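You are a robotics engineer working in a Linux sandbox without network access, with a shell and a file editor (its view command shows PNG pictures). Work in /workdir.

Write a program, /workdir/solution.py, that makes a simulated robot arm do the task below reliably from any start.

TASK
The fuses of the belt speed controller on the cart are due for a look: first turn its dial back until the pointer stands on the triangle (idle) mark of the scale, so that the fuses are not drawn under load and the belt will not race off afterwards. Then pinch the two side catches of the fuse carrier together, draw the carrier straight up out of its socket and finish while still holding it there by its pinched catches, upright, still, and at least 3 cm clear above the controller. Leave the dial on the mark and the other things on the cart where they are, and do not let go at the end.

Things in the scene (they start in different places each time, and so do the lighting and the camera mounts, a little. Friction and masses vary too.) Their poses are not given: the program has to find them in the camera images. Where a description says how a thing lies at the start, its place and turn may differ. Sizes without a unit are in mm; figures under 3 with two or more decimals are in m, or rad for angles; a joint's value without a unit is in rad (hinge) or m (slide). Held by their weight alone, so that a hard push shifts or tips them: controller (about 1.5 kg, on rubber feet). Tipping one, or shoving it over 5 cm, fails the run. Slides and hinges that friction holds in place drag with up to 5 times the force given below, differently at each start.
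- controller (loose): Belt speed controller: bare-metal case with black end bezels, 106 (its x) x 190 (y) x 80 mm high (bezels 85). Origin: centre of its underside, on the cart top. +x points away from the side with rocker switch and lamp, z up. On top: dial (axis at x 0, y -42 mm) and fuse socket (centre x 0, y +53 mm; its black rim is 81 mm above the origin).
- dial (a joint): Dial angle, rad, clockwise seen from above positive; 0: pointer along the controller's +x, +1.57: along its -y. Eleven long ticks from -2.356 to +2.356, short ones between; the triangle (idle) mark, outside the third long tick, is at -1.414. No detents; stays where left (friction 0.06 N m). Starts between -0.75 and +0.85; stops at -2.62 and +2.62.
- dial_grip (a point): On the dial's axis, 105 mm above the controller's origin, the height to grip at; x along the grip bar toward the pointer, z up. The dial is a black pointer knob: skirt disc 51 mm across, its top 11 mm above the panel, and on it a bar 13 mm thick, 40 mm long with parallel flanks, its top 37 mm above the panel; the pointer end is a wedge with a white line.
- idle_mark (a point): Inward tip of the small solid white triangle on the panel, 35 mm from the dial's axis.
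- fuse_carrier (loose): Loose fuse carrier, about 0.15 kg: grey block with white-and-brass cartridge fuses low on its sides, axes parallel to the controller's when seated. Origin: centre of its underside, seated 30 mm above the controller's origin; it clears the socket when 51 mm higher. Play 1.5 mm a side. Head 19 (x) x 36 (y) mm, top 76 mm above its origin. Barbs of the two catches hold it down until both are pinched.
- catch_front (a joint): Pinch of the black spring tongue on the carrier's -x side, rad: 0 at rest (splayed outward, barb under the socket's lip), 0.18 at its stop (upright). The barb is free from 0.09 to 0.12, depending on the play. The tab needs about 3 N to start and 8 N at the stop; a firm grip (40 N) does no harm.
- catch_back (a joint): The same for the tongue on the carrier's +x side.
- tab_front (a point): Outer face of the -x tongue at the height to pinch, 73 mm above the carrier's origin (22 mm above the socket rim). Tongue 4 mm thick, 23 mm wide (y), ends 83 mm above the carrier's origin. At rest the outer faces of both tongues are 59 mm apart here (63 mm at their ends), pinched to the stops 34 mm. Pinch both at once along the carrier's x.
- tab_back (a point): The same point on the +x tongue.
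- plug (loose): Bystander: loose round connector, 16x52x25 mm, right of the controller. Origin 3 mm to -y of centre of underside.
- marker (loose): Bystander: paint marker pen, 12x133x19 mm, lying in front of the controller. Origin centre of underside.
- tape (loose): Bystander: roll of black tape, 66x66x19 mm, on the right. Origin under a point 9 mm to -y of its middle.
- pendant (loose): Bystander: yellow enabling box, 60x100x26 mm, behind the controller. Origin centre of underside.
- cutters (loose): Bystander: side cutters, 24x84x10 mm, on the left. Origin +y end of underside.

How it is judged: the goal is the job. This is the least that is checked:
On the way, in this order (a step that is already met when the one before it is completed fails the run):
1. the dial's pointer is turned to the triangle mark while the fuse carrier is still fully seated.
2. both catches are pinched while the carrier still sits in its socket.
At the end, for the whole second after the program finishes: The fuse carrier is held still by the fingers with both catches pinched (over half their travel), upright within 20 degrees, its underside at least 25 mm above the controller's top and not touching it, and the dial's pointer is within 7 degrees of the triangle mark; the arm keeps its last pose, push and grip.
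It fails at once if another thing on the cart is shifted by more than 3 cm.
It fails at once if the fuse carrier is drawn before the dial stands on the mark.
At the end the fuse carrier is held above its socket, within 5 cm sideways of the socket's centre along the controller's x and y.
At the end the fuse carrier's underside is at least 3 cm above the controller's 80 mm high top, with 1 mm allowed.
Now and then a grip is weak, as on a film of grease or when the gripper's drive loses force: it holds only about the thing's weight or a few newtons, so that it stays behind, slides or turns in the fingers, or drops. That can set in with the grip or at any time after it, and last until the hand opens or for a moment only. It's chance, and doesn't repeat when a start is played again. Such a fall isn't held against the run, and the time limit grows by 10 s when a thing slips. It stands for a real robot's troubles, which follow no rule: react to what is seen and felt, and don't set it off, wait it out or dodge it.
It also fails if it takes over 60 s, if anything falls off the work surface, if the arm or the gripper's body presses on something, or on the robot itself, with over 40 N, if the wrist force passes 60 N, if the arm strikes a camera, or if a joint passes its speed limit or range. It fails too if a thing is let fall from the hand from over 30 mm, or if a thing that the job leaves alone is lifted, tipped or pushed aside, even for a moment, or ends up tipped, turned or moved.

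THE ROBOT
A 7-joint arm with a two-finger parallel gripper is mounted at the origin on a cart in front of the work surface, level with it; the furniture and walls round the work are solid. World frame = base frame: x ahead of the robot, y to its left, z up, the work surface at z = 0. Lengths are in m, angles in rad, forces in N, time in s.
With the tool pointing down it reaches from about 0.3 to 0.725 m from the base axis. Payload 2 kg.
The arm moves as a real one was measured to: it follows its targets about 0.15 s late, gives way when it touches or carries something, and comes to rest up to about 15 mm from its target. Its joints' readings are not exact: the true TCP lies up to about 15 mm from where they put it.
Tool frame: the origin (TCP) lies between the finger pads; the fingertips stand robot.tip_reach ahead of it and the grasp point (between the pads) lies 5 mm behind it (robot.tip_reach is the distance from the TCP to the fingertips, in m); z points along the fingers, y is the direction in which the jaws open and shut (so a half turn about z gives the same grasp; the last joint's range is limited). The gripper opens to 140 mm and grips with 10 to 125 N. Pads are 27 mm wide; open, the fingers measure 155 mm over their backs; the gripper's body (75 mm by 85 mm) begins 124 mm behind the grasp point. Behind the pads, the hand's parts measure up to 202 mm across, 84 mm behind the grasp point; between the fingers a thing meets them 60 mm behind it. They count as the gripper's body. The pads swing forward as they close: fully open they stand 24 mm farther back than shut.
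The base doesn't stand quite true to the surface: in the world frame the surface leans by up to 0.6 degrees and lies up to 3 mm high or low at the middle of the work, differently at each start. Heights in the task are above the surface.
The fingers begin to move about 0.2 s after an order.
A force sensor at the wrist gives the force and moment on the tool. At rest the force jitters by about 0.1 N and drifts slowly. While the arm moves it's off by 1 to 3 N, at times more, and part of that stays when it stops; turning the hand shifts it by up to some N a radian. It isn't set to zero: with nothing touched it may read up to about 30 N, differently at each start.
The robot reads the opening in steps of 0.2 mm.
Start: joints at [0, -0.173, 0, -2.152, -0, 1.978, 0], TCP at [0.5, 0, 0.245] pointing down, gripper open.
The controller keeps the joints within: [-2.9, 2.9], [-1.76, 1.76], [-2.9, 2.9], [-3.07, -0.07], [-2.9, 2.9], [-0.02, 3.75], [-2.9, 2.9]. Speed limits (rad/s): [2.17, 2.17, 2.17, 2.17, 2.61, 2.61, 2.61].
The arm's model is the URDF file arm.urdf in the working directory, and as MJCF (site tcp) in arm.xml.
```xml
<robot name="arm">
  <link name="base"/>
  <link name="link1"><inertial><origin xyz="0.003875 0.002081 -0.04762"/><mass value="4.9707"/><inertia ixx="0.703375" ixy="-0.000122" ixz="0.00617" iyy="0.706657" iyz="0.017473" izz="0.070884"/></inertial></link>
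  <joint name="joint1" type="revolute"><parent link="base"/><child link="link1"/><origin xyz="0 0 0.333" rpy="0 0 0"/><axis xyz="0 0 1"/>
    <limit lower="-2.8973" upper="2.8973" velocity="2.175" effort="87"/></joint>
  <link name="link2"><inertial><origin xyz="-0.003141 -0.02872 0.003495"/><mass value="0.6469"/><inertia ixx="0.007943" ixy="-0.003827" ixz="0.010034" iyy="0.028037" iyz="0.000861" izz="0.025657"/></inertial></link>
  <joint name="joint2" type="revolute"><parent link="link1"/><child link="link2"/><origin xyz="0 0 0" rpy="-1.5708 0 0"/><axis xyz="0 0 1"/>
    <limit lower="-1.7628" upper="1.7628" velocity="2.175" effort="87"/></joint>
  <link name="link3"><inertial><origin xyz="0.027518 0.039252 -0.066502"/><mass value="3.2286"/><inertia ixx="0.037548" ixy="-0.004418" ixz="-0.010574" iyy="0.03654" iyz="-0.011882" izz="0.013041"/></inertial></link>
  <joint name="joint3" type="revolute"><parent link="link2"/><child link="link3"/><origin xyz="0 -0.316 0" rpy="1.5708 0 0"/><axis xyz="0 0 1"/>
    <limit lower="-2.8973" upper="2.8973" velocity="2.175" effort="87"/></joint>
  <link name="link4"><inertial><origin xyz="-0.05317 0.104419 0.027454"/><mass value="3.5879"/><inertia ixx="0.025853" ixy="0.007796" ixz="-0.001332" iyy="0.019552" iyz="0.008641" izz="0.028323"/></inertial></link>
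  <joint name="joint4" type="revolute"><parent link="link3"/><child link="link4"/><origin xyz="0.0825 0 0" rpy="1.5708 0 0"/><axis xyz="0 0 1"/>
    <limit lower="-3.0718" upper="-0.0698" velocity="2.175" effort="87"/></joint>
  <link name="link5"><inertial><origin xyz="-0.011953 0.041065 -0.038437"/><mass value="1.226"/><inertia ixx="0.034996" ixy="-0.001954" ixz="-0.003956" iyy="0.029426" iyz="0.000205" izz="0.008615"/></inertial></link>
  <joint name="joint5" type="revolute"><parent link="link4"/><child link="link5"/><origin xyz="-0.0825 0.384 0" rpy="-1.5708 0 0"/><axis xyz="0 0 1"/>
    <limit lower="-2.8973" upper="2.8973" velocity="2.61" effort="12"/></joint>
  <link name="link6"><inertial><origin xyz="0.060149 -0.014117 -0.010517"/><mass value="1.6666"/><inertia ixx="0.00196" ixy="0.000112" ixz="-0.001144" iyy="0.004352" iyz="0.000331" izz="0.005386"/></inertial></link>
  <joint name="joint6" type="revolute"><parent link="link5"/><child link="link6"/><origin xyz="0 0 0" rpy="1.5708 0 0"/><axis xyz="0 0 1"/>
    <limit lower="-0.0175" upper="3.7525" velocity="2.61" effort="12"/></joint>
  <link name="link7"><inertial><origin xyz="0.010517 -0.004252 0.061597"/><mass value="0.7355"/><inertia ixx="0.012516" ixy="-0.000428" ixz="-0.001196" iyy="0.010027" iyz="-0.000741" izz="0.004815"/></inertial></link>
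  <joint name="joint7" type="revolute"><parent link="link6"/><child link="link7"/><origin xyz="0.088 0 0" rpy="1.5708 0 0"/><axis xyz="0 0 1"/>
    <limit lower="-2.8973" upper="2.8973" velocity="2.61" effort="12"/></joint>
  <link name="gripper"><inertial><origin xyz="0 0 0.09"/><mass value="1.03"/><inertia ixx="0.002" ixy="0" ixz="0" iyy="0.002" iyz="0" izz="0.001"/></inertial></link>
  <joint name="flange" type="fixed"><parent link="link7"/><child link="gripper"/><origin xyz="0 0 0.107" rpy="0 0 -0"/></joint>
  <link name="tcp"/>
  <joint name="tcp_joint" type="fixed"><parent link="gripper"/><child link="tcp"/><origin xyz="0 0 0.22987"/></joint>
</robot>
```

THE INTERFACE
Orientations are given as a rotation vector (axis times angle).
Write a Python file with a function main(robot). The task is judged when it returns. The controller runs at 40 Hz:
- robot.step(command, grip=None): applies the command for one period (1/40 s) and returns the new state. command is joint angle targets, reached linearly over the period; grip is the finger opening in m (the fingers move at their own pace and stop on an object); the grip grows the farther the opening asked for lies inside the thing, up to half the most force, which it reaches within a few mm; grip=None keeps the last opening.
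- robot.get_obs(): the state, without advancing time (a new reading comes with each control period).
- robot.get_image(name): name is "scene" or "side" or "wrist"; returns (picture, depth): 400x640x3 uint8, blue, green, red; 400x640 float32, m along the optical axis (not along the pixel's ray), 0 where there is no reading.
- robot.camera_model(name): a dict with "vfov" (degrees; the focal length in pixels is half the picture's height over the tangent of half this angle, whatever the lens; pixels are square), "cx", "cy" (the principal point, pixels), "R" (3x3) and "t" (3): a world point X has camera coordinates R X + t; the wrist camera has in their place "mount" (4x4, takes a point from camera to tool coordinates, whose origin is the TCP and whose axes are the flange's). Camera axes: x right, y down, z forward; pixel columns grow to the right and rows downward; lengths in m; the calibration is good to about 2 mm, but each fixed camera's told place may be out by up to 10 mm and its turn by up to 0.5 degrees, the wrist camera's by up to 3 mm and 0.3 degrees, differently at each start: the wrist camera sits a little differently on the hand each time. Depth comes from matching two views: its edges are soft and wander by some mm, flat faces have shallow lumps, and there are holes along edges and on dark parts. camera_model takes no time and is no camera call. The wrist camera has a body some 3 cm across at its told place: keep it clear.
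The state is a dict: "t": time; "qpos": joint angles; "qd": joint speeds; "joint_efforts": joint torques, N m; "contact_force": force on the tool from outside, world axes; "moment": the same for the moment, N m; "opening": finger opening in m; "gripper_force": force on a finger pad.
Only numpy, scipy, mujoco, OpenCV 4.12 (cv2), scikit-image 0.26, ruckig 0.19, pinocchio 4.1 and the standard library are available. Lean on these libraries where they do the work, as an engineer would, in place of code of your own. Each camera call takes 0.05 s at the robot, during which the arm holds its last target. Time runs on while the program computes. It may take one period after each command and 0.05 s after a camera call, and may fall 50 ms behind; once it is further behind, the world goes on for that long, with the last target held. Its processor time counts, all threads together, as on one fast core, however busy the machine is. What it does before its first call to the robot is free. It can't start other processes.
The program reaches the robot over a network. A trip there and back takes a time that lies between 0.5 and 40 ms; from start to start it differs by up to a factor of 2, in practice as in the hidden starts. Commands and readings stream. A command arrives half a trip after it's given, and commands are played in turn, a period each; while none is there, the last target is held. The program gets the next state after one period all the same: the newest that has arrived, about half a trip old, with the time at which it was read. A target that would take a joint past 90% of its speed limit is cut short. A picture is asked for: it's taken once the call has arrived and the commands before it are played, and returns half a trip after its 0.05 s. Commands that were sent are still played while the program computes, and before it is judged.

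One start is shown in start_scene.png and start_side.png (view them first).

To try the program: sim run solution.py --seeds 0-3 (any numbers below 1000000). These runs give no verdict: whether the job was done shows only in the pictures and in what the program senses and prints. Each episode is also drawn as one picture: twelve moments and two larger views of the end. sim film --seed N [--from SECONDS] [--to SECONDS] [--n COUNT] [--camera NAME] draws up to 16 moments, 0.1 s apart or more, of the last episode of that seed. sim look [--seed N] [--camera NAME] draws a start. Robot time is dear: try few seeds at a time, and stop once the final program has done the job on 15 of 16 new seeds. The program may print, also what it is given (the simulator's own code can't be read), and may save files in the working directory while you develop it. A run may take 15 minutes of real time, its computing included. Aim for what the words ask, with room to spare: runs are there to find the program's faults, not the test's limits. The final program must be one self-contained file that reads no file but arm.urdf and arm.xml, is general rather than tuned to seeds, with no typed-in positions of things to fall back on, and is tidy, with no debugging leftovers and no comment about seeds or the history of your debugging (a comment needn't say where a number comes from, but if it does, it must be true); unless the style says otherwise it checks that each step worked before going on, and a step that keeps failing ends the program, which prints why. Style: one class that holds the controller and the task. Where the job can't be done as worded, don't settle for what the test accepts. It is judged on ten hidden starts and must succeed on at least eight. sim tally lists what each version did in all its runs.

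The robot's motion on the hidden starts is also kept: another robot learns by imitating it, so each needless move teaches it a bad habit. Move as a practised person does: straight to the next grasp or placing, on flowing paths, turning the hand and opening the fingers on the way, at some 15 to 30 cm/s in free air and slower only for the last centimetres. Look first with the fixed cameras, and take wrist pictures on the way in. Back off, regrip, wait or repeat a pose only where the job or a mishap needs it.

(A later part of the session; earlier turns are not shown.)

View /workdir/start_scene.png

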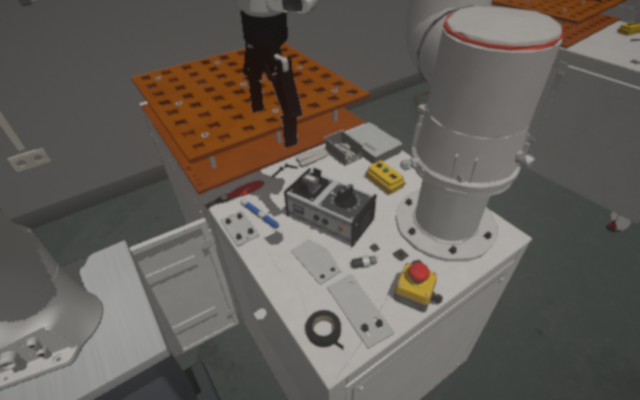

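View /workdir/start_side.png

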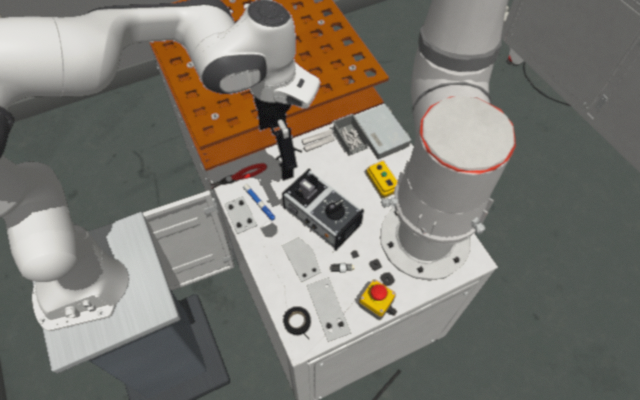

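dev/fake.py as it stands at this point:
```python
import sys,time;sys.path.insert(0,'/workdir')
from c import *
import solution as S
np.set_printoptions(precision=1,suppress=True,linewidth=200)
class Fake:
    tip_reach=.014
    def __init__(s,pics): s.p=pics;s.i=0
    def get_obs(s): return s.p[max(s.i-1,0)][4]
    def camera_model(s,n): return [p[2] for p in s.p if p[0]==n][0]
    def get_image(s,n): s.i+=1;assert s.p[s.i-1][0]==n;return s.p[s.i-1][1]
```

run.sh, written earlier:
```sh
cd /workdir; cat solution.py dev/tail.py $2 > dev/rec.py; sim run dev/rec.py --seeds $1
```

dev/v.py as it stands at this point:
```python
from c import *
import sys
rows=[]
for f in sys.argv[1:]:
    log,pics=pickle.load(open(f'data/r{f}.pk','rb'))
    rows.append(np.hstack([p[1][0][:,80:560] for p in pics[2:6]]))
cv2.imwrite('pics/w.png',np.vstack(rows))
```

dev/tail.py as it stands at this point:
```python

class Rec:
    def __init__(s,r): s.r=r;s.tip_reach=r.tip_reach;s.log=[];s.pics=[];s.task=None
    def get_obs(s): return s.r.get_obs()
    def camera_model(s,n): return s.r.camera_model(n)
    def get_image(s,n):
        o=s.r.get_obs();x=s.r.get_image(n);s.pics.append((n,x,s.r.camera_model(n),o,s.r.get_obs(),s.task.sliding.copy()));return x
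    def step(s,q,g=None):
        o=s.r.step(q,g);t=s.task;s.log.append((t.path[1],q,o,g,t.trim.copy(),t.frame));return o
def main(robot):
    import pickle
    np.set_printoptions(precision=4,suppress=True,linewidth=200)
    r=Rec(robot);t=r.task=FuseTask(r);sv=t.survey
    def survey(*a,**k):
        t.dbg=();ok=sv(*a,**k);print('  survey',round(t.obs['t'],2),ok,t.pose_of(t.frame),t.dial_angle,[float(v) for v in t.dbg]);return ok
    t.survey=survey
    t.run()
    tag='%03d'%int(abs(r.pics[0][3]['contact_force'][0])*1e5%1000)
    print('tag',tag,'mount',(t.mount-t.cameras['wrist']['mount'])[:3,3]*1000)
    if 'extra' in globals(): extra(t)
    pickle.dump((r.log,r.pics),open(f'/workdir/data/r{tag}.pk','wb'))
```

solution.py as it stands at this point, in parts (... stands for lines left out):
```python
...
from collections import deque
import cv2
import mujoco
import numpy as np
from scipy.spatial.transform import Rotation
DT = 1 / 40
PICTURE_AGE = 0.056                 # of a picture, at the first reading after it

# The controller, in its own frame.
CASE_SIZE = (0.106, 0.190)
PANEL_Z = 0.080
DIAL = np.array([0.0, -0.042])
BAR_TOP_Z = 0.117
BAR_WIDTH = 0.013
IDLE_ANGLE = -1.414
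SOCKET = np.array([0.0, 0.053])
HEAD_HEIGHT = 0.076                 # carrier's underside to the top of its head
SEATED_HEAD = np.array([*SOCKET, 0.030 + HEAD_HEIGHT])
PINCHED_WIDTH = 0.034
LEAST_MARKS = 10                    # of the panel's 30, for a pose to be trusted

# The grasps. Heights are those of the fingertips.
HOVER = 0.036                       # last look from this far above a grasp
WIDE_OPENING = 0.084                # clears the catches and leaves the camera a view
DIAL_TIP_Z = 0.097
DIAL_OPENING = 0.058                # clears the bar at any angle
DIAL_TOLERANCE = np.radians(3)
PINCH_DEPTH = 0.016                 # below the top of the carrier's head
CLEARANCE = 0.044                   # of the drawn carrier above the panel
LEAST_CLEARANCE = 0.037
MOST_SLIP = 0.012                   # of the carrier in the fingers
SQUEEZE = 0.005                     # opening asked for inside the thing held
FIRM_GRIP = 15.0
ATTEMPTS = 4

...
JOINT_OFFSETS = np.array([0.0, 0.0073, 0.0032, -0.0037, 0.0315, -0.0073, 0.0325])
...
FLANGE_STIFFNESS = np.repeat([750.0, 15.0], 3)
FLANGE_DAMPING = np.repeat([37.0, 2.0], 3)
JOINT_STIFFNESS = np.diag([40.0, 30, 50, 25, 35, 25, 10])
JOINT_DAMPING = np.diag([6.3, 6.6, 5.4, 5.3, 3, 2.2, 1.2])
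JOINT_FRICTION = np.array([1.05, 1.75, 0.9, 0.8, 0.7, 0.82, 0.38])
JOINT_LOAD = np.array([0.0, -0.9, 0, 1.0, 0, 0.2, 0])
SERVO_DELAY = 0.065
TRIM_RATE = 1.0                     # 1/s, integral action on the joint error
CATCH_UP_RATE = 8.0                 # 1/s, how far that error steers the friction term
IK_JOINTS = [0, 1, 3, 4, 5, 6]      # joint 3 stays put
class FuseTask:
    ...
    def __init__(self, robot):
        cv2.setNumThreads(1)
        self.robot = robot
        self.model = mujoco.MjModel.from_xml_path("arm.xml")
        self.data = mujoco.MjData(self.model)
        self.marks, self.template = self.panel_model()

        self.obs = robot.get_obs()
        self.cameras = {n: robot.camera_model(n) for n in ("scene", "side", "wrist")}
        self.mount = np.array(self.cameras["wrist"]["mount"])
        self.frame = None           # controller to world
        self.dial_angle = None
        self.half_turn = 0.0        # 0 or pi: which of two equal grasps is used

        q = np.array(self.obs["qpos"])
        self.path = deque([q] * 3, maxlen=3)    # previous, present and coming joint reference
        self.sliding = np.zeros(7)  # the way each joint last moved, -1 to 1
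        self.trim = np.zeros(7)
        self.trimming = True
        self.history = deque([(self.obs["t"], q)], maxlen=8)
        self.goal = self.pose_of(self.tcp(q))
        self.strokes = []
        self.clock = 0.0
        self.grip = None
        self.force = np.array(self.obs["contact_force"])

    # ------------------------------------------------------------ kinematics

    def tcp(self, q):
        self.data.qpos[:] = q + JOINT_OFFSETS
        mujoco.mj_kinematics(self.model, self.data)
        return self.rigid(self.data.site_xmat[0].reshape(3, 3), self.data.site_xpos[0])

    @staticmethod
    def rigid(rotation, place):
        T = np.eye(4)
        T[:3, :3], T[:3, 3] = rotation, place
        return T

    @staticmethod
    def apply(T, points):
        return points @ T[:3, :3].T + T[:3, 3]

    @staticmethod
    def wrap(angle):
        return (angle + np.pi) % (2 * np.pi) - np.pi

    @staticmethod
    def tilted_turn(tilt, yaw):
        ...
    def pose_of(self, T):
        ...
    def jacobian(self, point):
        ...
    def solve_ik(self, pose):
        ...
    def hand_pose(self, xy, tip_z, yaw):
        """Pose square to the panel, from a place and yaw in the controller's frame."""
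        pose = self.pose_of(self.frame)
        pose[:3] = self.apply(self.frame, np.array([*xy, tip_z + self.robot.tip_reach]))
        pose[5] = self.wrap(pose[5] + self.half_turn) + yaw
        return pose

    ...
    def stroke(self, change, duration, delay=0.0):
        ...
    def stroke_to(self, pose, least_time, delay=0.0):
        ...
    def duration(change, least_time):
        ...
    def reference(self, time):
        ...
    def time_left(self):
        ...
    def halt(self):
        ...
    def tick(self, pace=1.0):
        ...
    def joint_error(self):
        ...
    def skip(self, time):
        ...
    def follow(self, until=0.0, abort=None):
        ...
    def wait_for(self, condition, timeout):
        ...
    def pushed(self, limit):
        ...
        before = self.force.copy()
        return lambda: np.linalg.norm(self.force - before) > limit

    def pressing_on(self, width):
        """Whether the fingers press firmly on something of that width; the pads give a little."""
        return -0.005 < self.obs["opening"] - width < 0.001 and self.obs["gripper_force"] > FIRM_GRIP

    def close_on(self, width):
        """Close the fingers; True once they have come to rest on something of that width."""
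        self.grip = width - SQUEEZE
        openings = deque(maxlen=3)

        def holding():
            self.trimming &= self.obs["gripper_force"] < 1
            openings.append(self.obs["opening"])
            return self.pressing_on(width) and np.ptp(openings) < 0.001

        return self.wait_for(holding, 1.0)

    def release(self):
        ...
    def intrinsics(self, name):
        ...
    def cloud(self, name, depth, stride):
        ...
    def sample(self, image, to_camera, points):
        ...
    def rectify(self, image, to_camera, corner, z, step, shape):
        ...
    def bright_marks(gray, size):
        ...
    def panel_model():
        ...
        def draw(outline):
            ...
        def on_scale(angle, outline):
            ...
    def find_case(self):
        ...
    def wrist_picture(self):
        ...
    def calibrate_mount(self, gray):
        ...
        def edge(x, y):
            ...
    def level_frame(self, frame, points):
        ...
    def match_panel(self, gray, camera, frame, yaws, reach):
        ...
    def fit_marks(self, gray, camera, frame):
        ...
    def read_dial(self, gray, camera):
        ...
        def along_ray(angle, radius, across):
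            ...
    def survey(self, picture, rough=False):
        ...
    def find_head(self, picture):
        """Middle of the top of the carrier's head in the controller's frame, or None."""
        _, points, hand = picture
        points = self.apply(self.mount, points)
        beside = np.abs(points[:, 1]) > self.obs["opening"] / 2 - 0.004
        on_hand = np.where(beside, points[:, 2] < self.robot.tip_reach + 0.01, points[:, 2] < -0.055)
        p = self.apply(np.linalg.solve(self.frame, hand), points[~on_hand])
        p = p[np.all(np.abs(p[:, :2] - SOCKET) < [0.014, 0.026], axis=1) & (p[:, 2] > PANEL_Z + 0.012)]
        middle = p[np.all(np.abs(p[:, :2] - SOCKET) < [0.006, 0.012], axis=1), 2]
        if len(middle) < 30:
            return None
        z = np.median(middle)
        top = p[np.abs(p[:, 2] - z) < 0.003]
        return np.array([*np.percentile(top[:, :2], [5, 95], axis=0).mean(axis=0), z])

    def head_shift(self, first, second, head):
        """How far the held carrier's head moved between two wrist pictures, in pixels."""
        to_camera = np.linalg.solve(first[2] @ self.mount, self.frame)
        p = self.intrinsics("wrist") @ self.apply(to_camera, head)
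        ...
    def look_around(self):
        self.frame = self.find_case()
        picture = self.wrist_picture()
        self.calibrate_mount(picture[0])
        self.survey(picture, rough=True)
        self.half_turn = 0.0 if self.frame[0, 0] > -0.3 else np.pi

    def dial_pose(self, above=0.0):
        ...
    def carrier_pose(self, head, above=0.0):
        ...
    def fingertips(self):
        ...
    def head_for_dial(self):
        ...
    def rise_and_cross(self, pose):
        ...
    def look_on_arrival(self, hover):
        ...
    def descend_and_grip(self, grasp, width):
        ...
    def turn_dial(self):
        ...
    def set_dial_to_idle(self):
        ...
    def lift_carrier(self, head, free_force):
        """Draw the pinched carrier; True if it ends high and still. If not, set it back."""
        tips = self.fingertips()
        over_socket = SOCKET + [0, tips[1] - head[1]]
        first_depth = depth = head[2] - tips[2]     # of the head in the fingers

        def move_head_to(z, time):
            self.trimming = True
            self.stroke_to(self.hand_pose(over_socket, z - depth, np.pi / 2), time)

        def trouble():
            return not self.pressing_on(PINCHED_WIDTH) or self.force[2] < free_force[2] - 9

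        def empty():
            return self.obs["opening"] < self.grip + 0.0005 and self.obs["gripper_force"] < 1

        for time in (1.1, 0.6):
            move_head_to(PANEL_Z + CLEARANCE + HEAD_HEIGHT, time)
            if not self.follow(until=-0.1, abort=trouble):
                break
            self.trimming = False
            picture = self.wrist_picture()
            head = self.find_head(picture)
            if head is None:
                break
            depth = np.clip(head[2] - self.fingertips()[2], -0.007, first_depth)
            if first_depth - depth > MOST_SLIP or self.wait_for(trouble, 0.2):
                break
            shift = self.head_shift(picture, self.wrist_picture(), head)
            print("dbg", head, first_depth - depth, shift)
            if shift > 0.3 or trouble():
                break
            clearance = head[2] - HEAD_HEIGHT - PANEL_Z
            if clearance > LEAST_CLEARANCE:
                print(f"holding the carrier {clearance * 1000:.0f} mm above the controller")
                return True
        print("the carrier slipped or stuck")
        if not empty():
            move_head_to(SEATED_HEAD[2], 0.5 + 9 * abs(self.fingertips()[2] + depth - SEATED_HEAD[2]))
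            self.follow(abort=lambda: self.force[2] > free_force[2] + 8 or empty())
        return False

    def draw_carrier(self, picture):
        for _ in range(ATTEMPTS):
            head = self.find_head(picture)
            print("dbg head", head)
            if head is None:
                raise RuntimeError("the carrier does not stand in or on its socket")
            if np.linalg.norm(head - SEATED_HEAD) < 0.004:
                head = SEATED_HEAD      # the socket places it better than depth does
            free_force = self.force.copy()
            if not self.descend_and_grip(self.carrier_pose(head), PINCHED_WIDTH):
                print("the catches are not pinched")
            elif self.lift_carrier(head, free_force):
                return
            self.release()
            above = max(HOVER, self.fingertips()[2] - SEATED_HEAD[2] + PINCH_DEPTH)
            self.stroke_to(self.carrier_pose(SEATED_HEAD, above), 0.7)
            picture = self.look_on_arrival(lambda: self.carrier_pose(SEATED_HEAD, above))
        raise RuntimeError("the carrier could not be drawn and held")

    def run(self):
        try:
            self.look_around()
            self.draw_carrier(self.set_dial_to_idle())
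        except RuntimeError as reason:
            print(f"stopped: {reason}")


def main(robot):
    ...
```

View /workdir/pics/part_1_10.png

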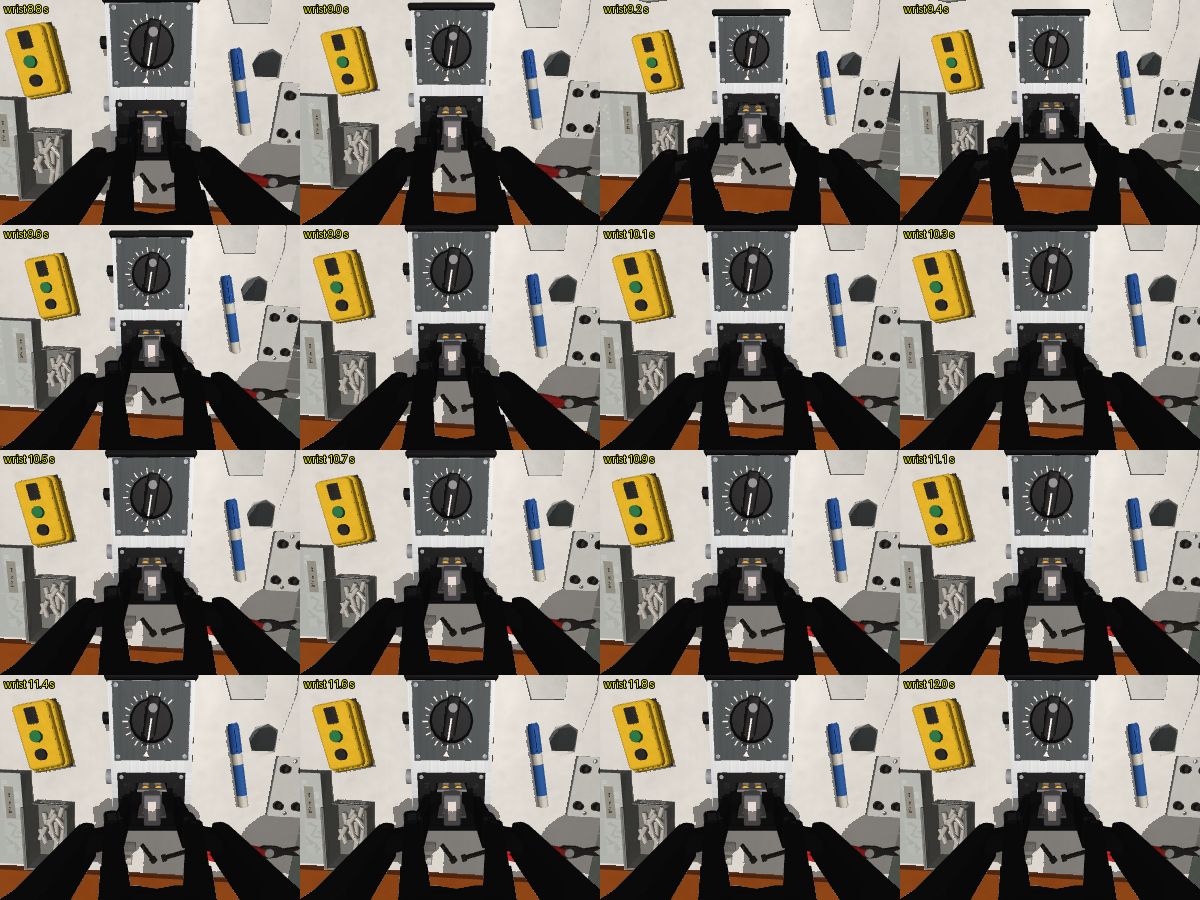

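```bash
cd /workdir; python - <<'E'
import re
s=open('solution.py').read()
def rep(a,b):
    global s
    assert s.count(a)==1,(a,s.count(a))
    s=s.replace(a,b)
s=''.join(l for l in s.splitlines(True) if 'dbg' not in l)
rep('''        self.half_turn = 0.0        # 0 or pi: which of two equal grasps is used
''','')
rep('''        self.half_turn = 0.0 if self.frame[0, 0] > -0.3 else np.pi
''','')
rep('''    @staticmethod
    def wrap(angle):
        return (angle + np.pi) % (2 * np.pi) - np.pi

''','')
rep('''        pose[5] = self.wrap(pose[5] + self.half_turn) + yaw
''','''        # Of two grasps half a turn apart, take the one within the wrist's range.
        pose[5] = (pose[5] + 1.9) % np.pi - 1.9 + yaw
''')
rep('''        top = p[np.abs(p[:, 2] - z) < 0.003]
        return np.array([*np.percentile(top[:, :2], [5, 95], axis=0).mean(axis=0), z])
''','''        top = p[np.abs(p[:, 2] - z) < 0.003]
        if len(top) < 30:
            return None
        low, high = np.percentile(top[:, :2], [5, 95], axis=0)
        # A level patch of about the head's length; a toppled carrier shows none.
        return np.array([*(low + high) / 2, z]) if 0.022 < high[1] - low[1] < 0.043 else None
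''')
rep('''        def empty():
            return self.obs["opening"] < self.grip + 0.0005 and self.obs["gripper_force"] < 1

''','')
rep('if not empty():','if not self.shut_on_nothing():')
rep('or empty())','or self.shut_on_nothing())')
rep('''    def close_on(self''','''    def shut_on_nothing(self):
        return abs(self.obs["opening"] - self.grip) < 0.0005 and self.obs["gripper_force"] < 1

    def close_on(self''')
a=s.index('    def draw_carrier');b=s.index('    def run(self')
s=s[:a]+'''    def look_at_carrier_again(self):
        """Let go after a failed try and take a fresh picture from above the catches."""
        above = max(HOVER + 0.02, self.fingertips()[2] - SEATED_HEAD[2] + PINCH_DEPTH)
        # Shut fingers may stand between the catches, where they cannot open.
        rise_first = self.shut_on_nothing()
        if not rise_first:
            self.release()
        self.trimming = True
        self.stroke_to(self.carrier_pose(SEATED_HEAD, above), 0.6)
        self.follow(until=0.25)
        self.grip = WIDE_OPENING
        if not self.wait_for(lambda: self.obs["opening"] > WIDE_OPENING - 0.004, 1.5):
            raise RuntimeError("the fingers do not open")
        return self.look_on_arrival(lambda: self.carrier_pose(SEATED_HEAD, above))

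    def draw_carrier(self, picture):
        """Pinch the catches and draw the carrier; after a slip, take it from where it came to rest."""
        for _ in range(ATTEMPTS):
            head = self.find_head(picture)
            if head is None:
                raise RuntimeError("the carrier does not stand upright in or on its socket")
            if head[2] < SEATED_HEAD[2] + BARB_SINK:
                head = SEATED_HEAD      # the socket places it better than depth does
            else:
                head = head - [0, 0, BARB_SINK]
            free_force = self.force.copy()
            if not self.descend_and_grip(self.carrier_pose(head), PINCHED_WIDTH):
                print("the catches are not pinched")
            elif self.lift_carrier(head, free_force):
                return
            picture = self.look_at_carrier_again()
        raise RuntimeError("the carrier could not be drawn and held")

'''+s[b:]
rep('''        rise_first = self.shut_on_nothing()
        if not rise_first:
''','''        if not self.shut_on_nothing():
''')
rep('CLEARANCE = 0.044','BARB_SINK = 0.005                   # a carrier resting on its barbs sinks as it is pinched\nCLEARANCE = 0.044')
rep('IDLE_ANGLE = -1.414','IDLE_ANGLE = -1.414')
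open('solution.py','w').write(s)
E
sed -i 's/t.dbg=();ok=sv/t.dbg=();ok=sv/' dev/tail.py
cat > dev/hd.py <<'E'
from fake import *
import glob
for f in ['299','885','468','668','662','561','795','960']:
    log,pics=pickle.load(open(f'data/r{f}.pk','rb'));r=Fake(pics);t=S.FuseTask(r);t.look_around();out=[]
    for j in range(3,len(pics)):
        t.obs=pics[j][3];p=t.wrist_picture();t.survey(p);h=t.find_head(p);out.append(None if h is None else (h*1000).round().astype(int).tolist())
    print(f,out)
E
python dev/hd.py; (cat dev/inj.py; echo 'LEVEL=.09;DIALSLIP=False') > dev/i3.py; sh dev/run.sh 10 dev/i1.py | grep -v survey;  sh dev/run.sh 13 dev/i3.py | grep -v survey; cat solution.py
```

```text
299 [None, [0, 50, 106], None, [0, 51, 105], [0, 54, 121]]
885 [[-3, 54, 105], [0, 49, 106], [0, 54, 118], [1, 52, 196], [1, 52, 196]]
468 [None, [0, 52, 106], [1, 53, 118], [0, 53, 196], [0, 53, 195]]
668 [[-2, 52, 105], [0, 51, 106], [-1, 48, 200], [-1, 49, 200]]
662 [[-2, 53, 105], [0, 50, 105], [-1, 48, 200], [-1, 48, 200]]
561 [[-2, 53, 106], [0, 50, 106], [0, 50, 200], [0, 51, 200]]
795 [[-1, 53, 106], [-2, 52, 106], [1, 52, 106], [-1, 50, 200], [0, 50, 200]]
960 [None, [0, 51, 106], [-1, 55, 200], [-1, 55, 200]]
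seed 10: ran (14.68 s, 0.27 s of it while the program computed)
  peaks (forces smoothed over 0.04 s; joint_speed as a share of its limit): {'wrist_N': 5.68, 'joint_speed': 0.71}
  printed:
    the grip on the dial did not hold
    the pointer is -0.0 degrees from the idle mark
    the carrier slipped or stuck
    holding the carrier 44 mm above the controller
    tag 299 mount [-1.3913 -1.8555 -1.783 ]
seed 10 drawn, picture: /workdir/pics/film_24_10.png
1 run
seed 13: ran (10.84 s, 0.39 s of it while the program computed)
  peaks (forces smoothed over 0.04 s; joint_speed as a share of its limit): {'wrist_N': 4.95, 'joint_speed': 0.69}
  printed:
    the pointer is +0.4 degrees from the idle mark
    holding the carrier 43 mm above the controller
    tag 184 mount [0.0763 2.2278 0.7044]
seed 13 drawn, picture: /workdir/pics/film_25_13.png
1 run
"""Turn the speed controller's dial to idle, then pinch and draw its fuse carrier.

The fixed cameras find the controller roughly. The wrist camera then registers
the marks on its top (ticks, triangle, screws), and every target is placed in
the controller's frame. Motion is a sum of overlapping minimum-jerk strokes.

A hand pose is six numbers: the TCP's place, two small tilts, and a yaw.
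"""
from collections import deque

import cv2
import mujoco
import numpy as np
from scipy.spatial.transform import Rotation

DT = 1 / 40
PICTURE_AGE = 0.056                 # of a picture, at the first reading after it

# The controller, in its own frame.
CASE_SIZE = (0.106, 0.190)
PANEL_Z = 0.080
DIAL = np.array([0.0, -0.042])
BAR_TOP_Z = 0.117
BAR_WIDTH = 0.013
IDLE_ANGLE = -1.414
SOCKET = np.array([0.0, 0.053])
HEAD_HEIGHT = 0.076                 # carrier's underside to the top of its head
SEATED_HEAD = np.array([*SOCKET, 0.030 + HEAD_HEIGHT])
PINCHED_WIDTH = 0.034
LEAST_MARKS = 10                    # of the panel's 30, for a pose to be trusted

# The grasps. Heights are those of the fingertips.
HOVER = 0.036                       # last look from this far above a grasp
WIDE_OPENING = 0.084                # clears the catches and leaves the camera a view
DIAL_TIP_Z = 0.097
DIAL_OPENING = 0.058                # clears the bar at any angle
DIAL_TOLERANCE = np.radians(3)
PINCH_DEPTH = 0.016                 # below the top of the carrier's head
BARB_SINK = 0.005                   # a carrier resting on its barbs sinks as it is pinched
CLEARANCE = 0.044                   # of the drawn carrier above the panel
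LEAST_CLEARANCE = 0.037
MOST_SLIP = 0.012                   # of the carrier in the fingers
SQUEEZE = 0.005                     # opening asked for inside the thing held
FIRM_GRIP = 15.0
ATTEMPTS = 4

# True joint angles less their readings, fitted to wrist pictures from many poses.
JOINT_OFFSETS = np.array([0.0, 0.0073, 0.0032, -0.0037, 0.0315, -0.0073, 0.0325])

# The arm's servo, identified from logs of free motion: a spring and damper at
# the flange and in each joint, dry friction, an uncompensated load, a delay.
FLANGE_STIFFNESS = np.repeat([750.0, 15.0], 3)
FLANGE_DAMPING = np.repeat([37.0, 2.0], 3)
JOINT_STIFFNESS = np.diag([40.0, 30, 50, 25, 35, 25, 10])
JOINT_DAMPING = np.diag([6.3, 6.6, 5.4, 5.3, 3, 2.2, 1.2])
JOINT_FRICTION = np.array([1.05, 1.75, 0.9, 0.8, 0.7, 0.82, 0.38])
JOINT_LOAD = np.array([0.0, -0.9, 0, 1.0, 0, 0.2, 0])
SERVO_DELAY = 0.065
TRIM_RATE = 1.0                     # 1/s, integral action on the joint error
CATCH_UP_RATE = 8.0                 # 1/s, how far that error steers the friction term
IK_JOINTS = [0, 1, 3, 4, 5, 6]      # joint 3 stays put


class FuseTask:
    """Arm control, perception and the task's steps."""

    def __init__(self, robot):
        cv2.setNumThreads(1)
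        self.robot = robot
        self.model = mujoco.MjModel.from_xml_path("arm.xml")
        self.data = mujoco.MjData(self.model)
        self.marks, self.template = self.panel_model()

        self.obs = robot.get_obs()
        self.cameras = {n: robot.camera_model(n) for n in ("scene", "side", "wrist")}
        self.mount = np.array(self.cameras["wrist"]["mount"])
        self.frame = None           # controller to world
        self.dial_angle = None

        q = np.array(self.obs["qpos"])
        self.path = deque([q] * 3, maxlen=3)    # previous, present and coming joint reference
        self.sliding = np.zeros(7)  # the way each joint last moved, -1 to 1
        self.trim = np.zeros(7)
        self.trimming = True
        self.history = deque([(self.obs["t"], q)], maxlen=8)
        self.goal = self.pose_of(self.tcp(q))
        self.strokes = []
        self.clock = 0.0
        self.grip = None
        self.force = np.array(self.obs["contact_force"])

    # ------------------------------------------------------------ kinematics

    def tcp(self, q):
        self.data.qpos[:] = q + JOINT_OFFSETS
        mujoco.mj_kinematics(self.model, self.data)
        return self.rigid(self.data.site_xmat[0].reshape(3, 3), self.data.site_xpos[0])

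    @staticmethod
    def rigid(rotation, place):
        T = np.eye(4)
        T[:3, :3], T[:3, 3] = rotation, place
        return T

    @staticmethod
    def apply(T, points):
        return points @ T[:3, :3].T + T[:3, 3]

    @staticmethod
    def tilted_turn(tilt, yaw):
        return (Rotation.from_rotvec([*tilt, 0]) * Rotation.from_rotvec([0, 0, yaw])).as_matrix()

    def pose_of(self, T):
        """Hand pose of a frame; its z axis may point up or down."""
        up = T[:3, 2] * np.sign(T[2, 2])
        tilt = [-up[1], up[0]]
        x = self.tilted_turn(tilt, 0).T @ T[:3, 0]
        return np.array([*T[:3, 3], *tilt, np.arctan2(x[1], x[0])])

    def jacobian(self, point):
        J = np.zeros((6, 7))
        mujoco.mj_comPos(self.model, self.data)
        mujoco.mj_jac(self.model, self.data, J[:3], J[3:], point, self.model.nbody - 1)
        return J

    def solve_ik(self, pose):
        rotation = self.tilted_turn(pose[3:5], pose[5]) * [1, -1, -1]
        q = self.path[-1].copy()
        for _ in range(2):
            T = self.tcp(q)
            error = np.r_[pose[:3] - T[:3, 3], cv2.Rodrigues(rotation @ T[:3, :3].T)[0].ravel()]
            q[IK_JOINTS] += np.linalg.solve(self.jacobian(T[:3, 3].copy())[:, IK_JOINTS], error)
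        if np.any(q < self.model.jnt_range[:, 0] + 0.05) or np.any(q > self.model.jnt_range[:, 1] - 0.05):
            raise RuntimeError("the next pose is out of the arm's range")
        return q

    def hand_pose(self, xy, tip_z, yaw):
        """Pose square to the panel, from a place and yaw in the controller's frame."""
        pose = self.pose_of(self.frame)
        pose[:3] = self.apply(self.frame, np.array([*xy, tip_z + self.robot.tip_reach]))
        # Of two grasps half a turn apart, take the one within the wrist's range.
        pose[5] = (pose[5] + 1.9) % np.pi - 1.9 + yaw
        return pose

    # ---------------------------------------------------------------- motion

    def stroke(self, change, duration, delay=0.0):
        """Add a minimum-jerk change of pose to whatever motion is under way."""
        self.strokes.append((self.clock + delay, duration, change))
        self.goal = self.goal + change

    def stroke_to(self, pose, least_time, delay=0.0):
        change = pose - self.goal
        self.stroke(change, self.duration(change, least_time), delay)

    @staticmethod
    def duration(change, least_time):
        """Time for a stroke that peaks at no more than 0.28 m/s and 1.8 rad/s."""
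        return max(least_time, 1.875 * np.linalg.norm(change[:3]) / 0.28, 1.875 * abs(change[5]) / 1.8)

    def reference(self, time):
        pose = self.goal.copy()
        for start, duration, change in self.strokes:
            s = min(max((time - start) / duration, 0.0), 1.0)
            pose -= change * (1 - s ** 3 * (10 - 15 * s + 6 * s * s))
        return pose

    def time_left(self):
        return max((start + duration for start, duration, _ in self.strokes), default=0.0) - self.clock

    def halt(self):
        """Brake along the path and drop the rest of the strokes."""
        for pace in (0.75, 0.5, 0.25):
            self.tick(pace)
        self.goal, self.strokes = self.reference(self.clock), []

    def tick(self, pace=1.0):
        """One period: lead the reference by the spring stretch that its motion needs."""
        self.clock += pace * DT
        self.path.append(self.solve_ik(self.reference(self.clock)))
        previous, q, coming = self.path
        qd, qdd = (coming - previous) / (2 * DT), (coming - 2 * q + previous) / DT ** 2
        error = self.joint_error() if self.trimming else np.zeros(7)
        wanted = qd + CATCH_UP_RATE * error
        self.sliding += (np.sign(wanted) - self.sliding) * (1 - np.exp(-np.abs(wanted) * DT / 0.001))
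        # A fast joint's error says more about timing than about load.
        self.trim += TRIM_RATE * DT * error / (1 + (qd / 0.25) ** 2)

        J = self.jacobian(self.data.xpos[-1].copy())
        stiffness = J.T * FLANGE_STIFFNESS @ J + JOINT_STIFFNESS
        damping = J.T * FLANGE_DAMPING @ J + JOINT_DAMPING
        inertial = np.zeros(7)
        mujoco.mj_crb(self.model, self.data)
        mujoco.mj_mulM(self.model, self.data, inertial, np.clip(qdd, -4, 4))
        torque = inertial + damping @ qd + JOINT_FRICTION * self.sliding
        torque += JOINT_LOAD * min(self.clock / 0.15, 1.0)

        self.obs = self.robot.step(q + np.linalg.solve(stiffness, torque) + self.trim, self.grip)
        self.force += 0.5 * (self.obs["contact_force"] - self.force)
        self.history.append((self.obs["t"], q))

    def joint_error(self):
        """Where the joints should be by now, less where they are."""
        times, path = zip(*self.history)
        due = [np.interp(self.obs["t"] - SERVO_DELAY, times, joint) for joint in np.transpose(path)]
        return np.clip(due - self.obs["qpos"], -0.01, 0.01)

    def skip(self, time):
        """Let the reference run on through a pause in the commands, as the arm does."""
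        self.clock += time
        for back in (2 * DT, DT, 0.0):
            self.path.append(self.solve_ik(self.reference(self.clock - back)))
        self.history.append((self.obs["t"], self.path[1]))

    def follow(self, until=0.0, abort=None):
        """Play the strokes until `until` seconds remain; False if `abort()` stopped them."""
        while self.time_left() > until + 1e-6:
            self.tick()
            if abort is not None and abort():
                self.halt()
                return False
        return True

    def wait_for(self, condition, timeout):
        for _ in range(round(timeout / DT)):
            if condition():
                return True
            self.tick()
        return condition()

    def pushed(self, limit):
        """A test of whether the wrist force has changed by `limit` since now."""
        before = self.force.copy()
        return lambda: np.linalg.norm(self.force - before) > limit

    def pressing_on(self, width):
        """Whether the fingers press firmly on something of that width; the pads give a little."""
        return -0.005 < self.obs["opening"] - width < 0.001 and self.obs["gripper_force"] > FIRM_GRIP

    def shut_on_nothing(self):
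        return abs(self.obs["opening"] - self.grip) < 0.0005 and self.obs["gripper_force"] < 1

    def close_on(self, width):
        """Close the fingers; True once they have come to rest on something of that width."""
        self.grip = width - SQUEEZE
        openings = deque(maxlen=3)

        def holding():
            self.trimming &= self.obs["gripper_force"] < 1
            openings.append(self.obs["opening"])
            return self.pressing_on(width) and np.ptp(openings) < 0.001

        return self.wait_for(holding, 1.0)

    def release(self):
        """Open the fingers and return as soon as they have let go."""
        free = min(self.obs["opening"] + 0.004, WIDE_OPENING - 0.002)
        self.grip = WIDE_OPENING
        if not self.wait_for(lambda: self.obs["opening"] > free, 1.5):
            raise RuntimeError("the fingers do not open")
        self.trimming = True

    # ------------------------------------------------------------ perception

    def intrinsics(self, name):
        camera = self.cameras[name]
        f = 200 / np.tan(np.radians(camera["vfov"]) / 2)
        return np.array([[f, 0, camera["cx"]], [0, f, camera["cy"]], [0, 0, 1]])

    def cloud(self, name, depth, stride):
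        """The depth picture's points, in camera coordinates."""
        K = self.intrinsics(name)
        v, u = np.nonzero(depth[::stride, ::stride])
        v, u = v * stride, u * stride
        z = depth[v, u]
        return np.column_stack([(u - K[0, 2]) / K[0, 0] * z, (v - K[1, 2]) / K[1, 1] * z, z])

    def sample(self, image, to_camera, points):
        """The wrist picture's values at a 2-D array of points."""
        p = self.apply(to_camera, points) @ self.intrinsics("wrist").T
        pixels = (p[..., :2] / p[..., 2:]).astype(np.float32)
        return cv2.remap(image, pixels, None, cv2.INTER_LINEAR, borderMode=cv2.BORDER_REPLICATE)

    def rectify(self, image, to_camera, corner, z, step, shape):
        """The wrist picture on a level grid at height z: rows along x, columns along y."""
        grid = np.array([[0, step, corner[0]], [step, 0, corner[1]], [0, 0, z], [0, 0, 1]])
        return cv2.warpPerspective(image, self.intrinsics("wrist") @ to_camera[:3] @ grid, shape[::-1],
                                   flags=cv2.INTER_LINEAR | cv2.WARP_INVERSE_MAP, borderMode=cv2.BORDER_REPLICATE)

    @staticmethod
    def bright_marks(gray, size):
        """Contrast of small bright things, taken in logarithms so that shadows cancel."""
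        smooth = cv2.GaussianBlur(np.log(gray + 15), (0, 0), 0.8)
        return cv2.morphologyEx(smooth, cv2.MORPH_TOPHAT, np.ones((size, size), np.uint8))

    @staticmethod
    def panel_model():
        """Centres of the panel's white marks, and a picture of them at 1 mm a pixel."""
        marks = []
        picture = np.zeros((1000, 1800), np.uint8)

        def draw(outline):
            marks.append(np.mean(outline, axis=0))
            cv2.fillConvexPoly(picture, np.int32(np.round(outline[:, ::-1] * 1e4 + [904.5, 504.5])), 255)

        def on_scale(angle, outline):
            c, s = np.cos(angle), np.sin(angle)
            return DIAL + np.array(outline) @ [[c, -s], [s, c]] / 1000

        for i, angle in enumerate(np.linspace(-2.356, 2.356, 21)):
            end = 31 if i % 2 else 34
< truncated lines 338-409 >
...e(0.0012, 0.0045, 8))
            corners.append((front - edge(front - out, side * (np.nan_to_num(y) + along)), side * y, tip))
        corners = np.array(corners)
        camera = self.mount[:3, 3]
        seen = (corners.mean(axis=0) - camera) * 2 * half / (corners[0, 1] - corners[1, 1])
        shift = np.array([front, 0, tip]) - seen - camera
        if np.all(np.abs(shift) < 0.005):
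            self.mount[:3, 3] += shift

    def level_frame(self, frame, points):
        """Lay the frame's panel on the plane that the world points show there, or None."""
        p = self.apply(np.linalg.inv(frame), points)
        p = p[np.all(np.abs(p - [0, 0, PANEL_Z]) < [CASE_SIZE[0] / 2, CASE_SIZE[1] / 2, 0.03], axis=1)]
        if len(p) < 300:
            return None
        A = np.column_stack([p[:, :2], np.ones(len(p))])
        plane = np.array([0, 0, np.median(p[:, 2])])
        for band in (0.005, 0.003, 0.002, 0.0015):
            near = np.abs(A @ plane - p[:, 2]) < band
            plane = np.linalg.lstsq(A[near], p[near, 2], rcond=None)[0]
        return frame @ self.rigid(self.tilted_turn((plane[1], -plane[0]), 0), [0, 0, plane[2] - PANEL_Z])

    def match_panel(self, gray, camera, frame, yaws, reach):
        """Move the frame within its plane to where the marks match best; `reach` in mm."""
        best = (-np.inf, None)
        for yaw in yaws:
            turned = frame @ self.rigid(self.tilted_turn((0, 0), yaw), 0)
            view = self.rectify(gray, np.linalg.solve(camera, turned), (-0.05 - reach / 1000, -0.09 - reach / 1000),
                                PANEL_Z, 0.001, (100 + 2 * reach, 180 + 2 * reach))
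            score = cv2.matchTemplate(np.minimum(self.bright_marks(view, 9), 0.4), self.template, cv2.TM_CCORR)
            _, peak, _, (column, row) = cv2.minMaxLoc(score)
            if peak > best[0]:
                best = (peak, turned @ self.rigid(np.eye(3), np.array([row - reach, column - reach, 0]) / 1000))
        return best[1]

    def fit_marks(self, gray, camera, frame):
        """Refine a nearly right frame on the centres of the single marks, or None."""
        corner, step = np.array([-0.055, -0.095]), 0.0005
        view = self.rectify(gray, np.linalg.solve(camera, frame), corner, PANEL_Z, step, (220, 380))
        contrast = self.bright_marks(view, 17)
        strong = (contrast > 0.08) & (contrast > 0.5 * cv2.dilate(contrast, np.ones((7, 7), np.uint8)))
        _, _, stats, centres = cv2.connectedComponentsWithStats(np.uint8(strong))
        centres = corner + step * centres[(stats[:, 4] > 12) & (stats[:, 4] < 200), ::-1]
        if len(centres) < LEAST_MARKS:
            return None
        distance = np.linalg.norm(self.marks[:, None] - centres, axis=2)
        paired = distance.min(axis=1) < 0.003
        if paired.sum() < LEAST_MARKS:
            return None
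        fit, agree = cv2.estimateAffinePartial2D(self.marks[paired] * 1000, centres[distance.argmin(axis=1)[paired]] * 1000,
                                                 ransacReprojThreshold=0.8)
        if fit is None or agree.sum() < LEAST_MARKS:
            return None
        return frame @ self.rigid(self.tilted_turn((0, 0), np.arctan2(fit[1, 0], fit[0, 0])), [*fit[:, 2] / 1000, 0])

    def read_dial(self, gray, camera):
        """Dial angle from the white line on top of the bar, or None."""
        step, n = 0.0005, 64
        view = self.rectify(gray, np.linalg.solve(camera, self.frame), DIAL - n * step, BAR_TOP_Z, step, (2 * n + 1,) * 2)
        contrast = self.bright_marks(view, 11)

        def along_ray(angle, radius, across):
            x = radius * np.cos(angle) + across * np.sin(angle)
            y = across * np.cos(angle) - radius * np.sin(angle)
            return cv2.remap(contrast, np.float32(n + y / step), np.float32(n + x / step), cv2.INTER_LINEAR)

        angles, radii = np.radians(np.arange(-180, 180, 2.0)), np.linspace(0.005, 0.021, 24)
        score = np.percentile(along_ray(angles[:, None], radii, 0), 20, axis=1)
        if score.max() < 0.25:
            return None
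        angle, across = angles[score.argmax()], np.linspace(-0.0025, 0.0025, 21)
        strip = along_ray(angle, radii[:, None], across)
        strip = np.maximum(strip - 0.5 * strip.max(axis=1, keepdims=True), 0) + 1e-9
        middle = strip @ across / strip.sum(axis=1)
        return angle - np.arctan(np.polyfit(radii, middle, 1)[0])

    def survey(self, picture, rough=False):
        """Update the controller's frame and dial angle from a wrist picture; True if both show."""
        gray, points, hand = picture
        camera = hand @ self.mount
        points = self.apply(camera, points)
        frame = self.level_frame(self.frame, points)
        if frame is None:
            return False
        if rough:
            yaws = np.radians(np.arange(-7.5, 8, 2.5))
            frame = self.match_panel(gray, camera, frame, np.r_[yaws, yaws + np.pi], 30)
        else:
            frame = self.match_panel(gray, camera, frame, [0.0], 12)
        frame = self.level_frame(frame, points)
        frame = None if frame is None else self.fit_marks(gray, camera, frame)
        if frame is None:
            return False
        self.frame = frame
        self.dial_angle = self.read_dial(gray, camera)
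        return self.dial_angle is not None

    def find_head(self, picture):
        """Middle of the top of the carrier's head in the controller's frame, or None."""
        _, points, hand = picture
        points = self.apply(self.mount, points)
        beside = np.abs(points[:, 1]) > self.obs["opening"] / 2 - 0.004
        on_hand = np.where(beside, points[:, 2] < self.robot.tip_reach + 0.01, points[:, 2] < -0.055)
        p = self.apply(np.linalg.solve(self.frame, hand), points[~on_hand])
        p = p[np.all(np.abs(p[:, :2] - SOCKET) < [0.014, 0.026], axis=1) & (p[:, 2] > PANEL_Z + 0.012)]
        middle = p[np.all(np.abs(p[:, :2] - SOCKET) < [0.006, 0.012], axis=1), 2]
        if len(middle) < 30:
            return None
        z = np.median(middle)
        top = p[np.abs(p[:, 2] - z) < 0.003]
        if len(top) < 30:
            return None
        low, high = np.percentile(top[:, :2], [5, 95], axis=0)
        # A level patch of about the head's length; a toppled carrier shows none.
        return np.array([*(low + high) / 2, z]) if 0.022 < high[1] - low[1] < 0.043 else None

    def head_shift(self, first, second, head):
        """How far the held carrier's head moved between two wrist pictures, in pixels."""
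        to_camera = np.linalg.solve(first[2] @ self.mount, self.frame)
        p = self.intrinsics("wrist") @ self.apply(to_camera, head)
        start = np.float32([p[:2] / p[2]])
        end, found, _ = cv2.calcOpticalFlowPyrLK(np.uint8(first[0]), np.uint8(second[0]), start, None,
                                                 winSize=(25, 55), maxLevel=1)
        return np.linalg.norm(end - start) if found.all() else np.inf

    # ------------------------------------------------------------------ task

    def look_around(self):
        self.frame = self.find_case()
        picture = self.wrist_picture()
        self.calibrate_mount(picture[0])
        self.survey(picture, rough=True)

    def dial_pose(self, above=0.0):
        return self.hand_pose(DIAL, DIAL_TIP_Z + above, -(self.dial_angle or 0.0))

    def carrier_pose(self, head, above=0.0):
        return self.hand_pose(head[:2], head[2] - PINCH_DEPTH + above, np.pi / 2)

    def fingertips(self):
        """Where the shut fingertips would be now, in the controller's frame."""
        hand = np.linalg.solve(self.frame, self.tcp(self.obs["qpos"]))
        return self.apply(hand, np.array([0, 0, self.robot.tip_reach]))

    def head_for_dial(self):
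        """Start toward the dial. If a finger hid it so far, look again on the way."""
        self.stroke_to(self.dial_pose(HOVER), 1.0)
        if self.dial_angle is None:
            self.follow(until=0.55 * self.time_left())
            self.survey(self.wrist_picture(), rough=True)
            self.stroke_to(self.dial_pose(HOVER), self.time_left())
        self.grip = WIDE_OPENING

    def rise_and_cross(self, pose):
        """Arc up out of a grasp and over to a hover pose."""
        up = self.frame[:3, 2]
        self.stroke(np.r_[up * (up @ (pose - self.goal)[:3]), 0, 0, 0], 0.55)
        self.stroke_to(pose, 0.8, delay=0.12)

    def look_on_arrival(self, hover):
        """Take a wrist picture as the move under way nears `hover()`, which follows what is seen."""
        self.follow(until=0.33)
        for attempt in range(1, ATTEMPTS + 1):
            picture = self.wrist_picture()
            if self.survey(picture) or self.survey(picture, rough=True):
                miss = hover() - self.goal
                if np.linalg.norm(miss[:2]) < 0.012 and abs(miss[5]) < 0.2:
                    return picture
                self.stroke_to(hover(), 0.5)
            else:
                self.stroke_to(hover() + [0, 0, 0.025 * attempt, 0, 0, 0], 0.6)
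            self.follow()
        raise RuntimeError("the wrist camera cannot make out the dial and its scale")

    def descend_and_grip(self, grasp, width):
        """Line up while starting down, and close the fingers on arrival; True if they hold."""
        up = self.frame[:3, 2]
        down = np.r_[up * (up @ (grasp - self.goal)[:3]), 0, 0, 0]
        self.stroke_to(grasp - down, 0.4)
        self.stroke(down, 0.55 + 6 * np.linalg.norm(down))
        if not self.follow(until=0.15, abort=self.pushed(10)):
            print("the fingers met something on the way down")
            return False
        return self.close_on(width)

    def turn_dial(self):
        """Grip the bar, turn it to the idle mark and let go; True if the grip held."""
        self.grip = DIAL_OPENING
        held = self.descend_and_grip(self.dial_pose(), BAR_WIDTH)
        if held:
            jammed = self.pushed(25)
            self.stroke_to(self.hand_pose(DIAL, DIAL_TIP_Z, -IDLE_ANGLE), 0.6)
            # A bar that stays behind levers the fingers apart.
            held = self.follow(until=0.05, abort=lambda: self.obs["opening"] > BAR_WIDTH + 0.002 or jammed())
        self.release()
        return held

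    def set_dial_to_idle(self):
        """Ends on arrival over the carrier, with the picture that shows the dial on its mark."""
        self.head_for_dial()
        for _ in range(ATTEMPTS):
            self.look_on_arrival(lambda: self.dial_pose(HOVER))
            if self.turn_dial():
                self.rise_and_cross(self.carrier_pose(SEATED_HEAD, HOVER))
                picture = self.look_on_arrival(lambda: self.carrier_pose(SEATED_HEAD, HOVER))
                miss = self.dial_angle - IDLE_ANGLE
                print(f"the pointer is {np.degrees(miss):+.1f} degrees from the idle mark")
                if abs(miss) < DIAL_TOLERANCE:
                    return picture
            else:
                print("the grip on the dial did not hold")
                # Until the next look, take the bar to stand where the hand stopped.
                self.dial_angle = self.hand_pose(DIAL, 0, 0)[5] - self.goal[5]
            self.rise_and_cross(self.dial_pose(HOVER))
        raise RuntimeError("the dial could not be set to the idle mark")

    def lift_carrier(self, head, free_force):
        """Draw the pinched carrier; True if it ends high and still. If not, set it back."""
        tips = self.fingertips()
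        over_socket = SOCKET + [0, tips[1] - head[1]]
        first_depth = depth = head[2] - tips[2]     # of the head in the fingers

        def move_head_to(z, time):
            self.trimming = True
            self.stroke_to(self.hand_pose(over_socket, z - depth, np.pi / 2), time)

        def trouble():
            return not self.pressing_on(PINCHED_WIDTH) or self.force[2] < free_force[2] - 9

        for time in (1.1, 0.6):
            move_head_to(PANEL_Z + CLEARANCE + HEAD_HEIGHT, time)
            if not self.follow(until=-0.1, abort=trouble):
                break
            self.trimming = False
            picture = self.wrist_picture()
            head = self.find_head(picture)
            if head is None:
                break
            depth = np.clip(head[2] - self.fingertips()[2], -0.007, first_depth)
            if first_depth - depth > MOST_SLIP or self.wait_for(trouble, 0.2):
                break
            shift = self.head_shift(picture, self.wrist_picture(), head)
            if shift > 0.3 or trouble():
                break
            clearance = head[2] - HEAD_HEIGHT - PANEL_Z
            if clearance > LEAST_CLEARANCE:
                print(f"holding the carrier {clearance * 1000:.0f} mm above the controller")
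                return True
        print("the carrier slipped or stuck")
        if not self.shut_on_nothing():
            move_head_to(SEATED_HEAD[2], 0.5 + 9 * abs(self.fingertips()[2] + depth - SEATED_HEAD[2]))
            self.follow(abort=lambda: self.force[2] > free_force[2] + 8 or self.shut_on_nothing())
        return False

    def look_at_carrier_again(self):
        """Let go after a failed try and take a fresh picture from above the catches."""
        above = max(HOVER + 0.02, self.fingertips()[2] - SEATED_HEAD[2] + PINCH_DEPTH)
        # Shut fingers may stand between the catches, where they cannot open.
        if not self.shut_on_nothing():
            self.release()
        self.trimming = True
        self.stroke_to(self.carrier_pose(SEATED_HEAD, above), 0.6)
        self.follow(until=0.25)
        self.grip = WIDE_OPENING
        if not self.wait_for(lambda: self.obs["opening"] > WIDE_OPENING - 0.004, 1.5):
            raise RuntimeError("the fingers do not open")
        return self.look_on_arrival(lambda: self.carrier_pose(SEATED_HEAD, above))

    def draw_carrier(self, picture):
        """Pinch the catches and draw the carrier; after a slip, take it from where it came to rest."""
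        for _ in range(ATTEMPTS):
            head = self.find_head(picture)
            if head is None:
                raise RuntimeError("the carrier does not stand upright in or on its socket")
            if head[2] < SEATED_HEAD[2] + BARB_SINK:
                head = SEATED_HEAD      # the socket places it better than depth does
            else:
                head = head - [0, 0, BARB_SINK]
            free_force = self.force.copy()
            if not self.descend_and_grip(self.carrier_pose(head), PINCHED_WIDTH):
                print("the catches are not pinched")
            elif self.lift_carrier(head, free_force):
                return
            picture = self.look_at_carrier_again()
        raise RuntimeError("the carrier could not be drawn and held")

    def run(self):
        try:
            self.look_around()
            self.draw_carrier(self.set_dial_to_idle())
        except RuntimeError as reason:
            print(f"stopped: {reason}")


def main(robot):
    FuseTask(robot).run()
```

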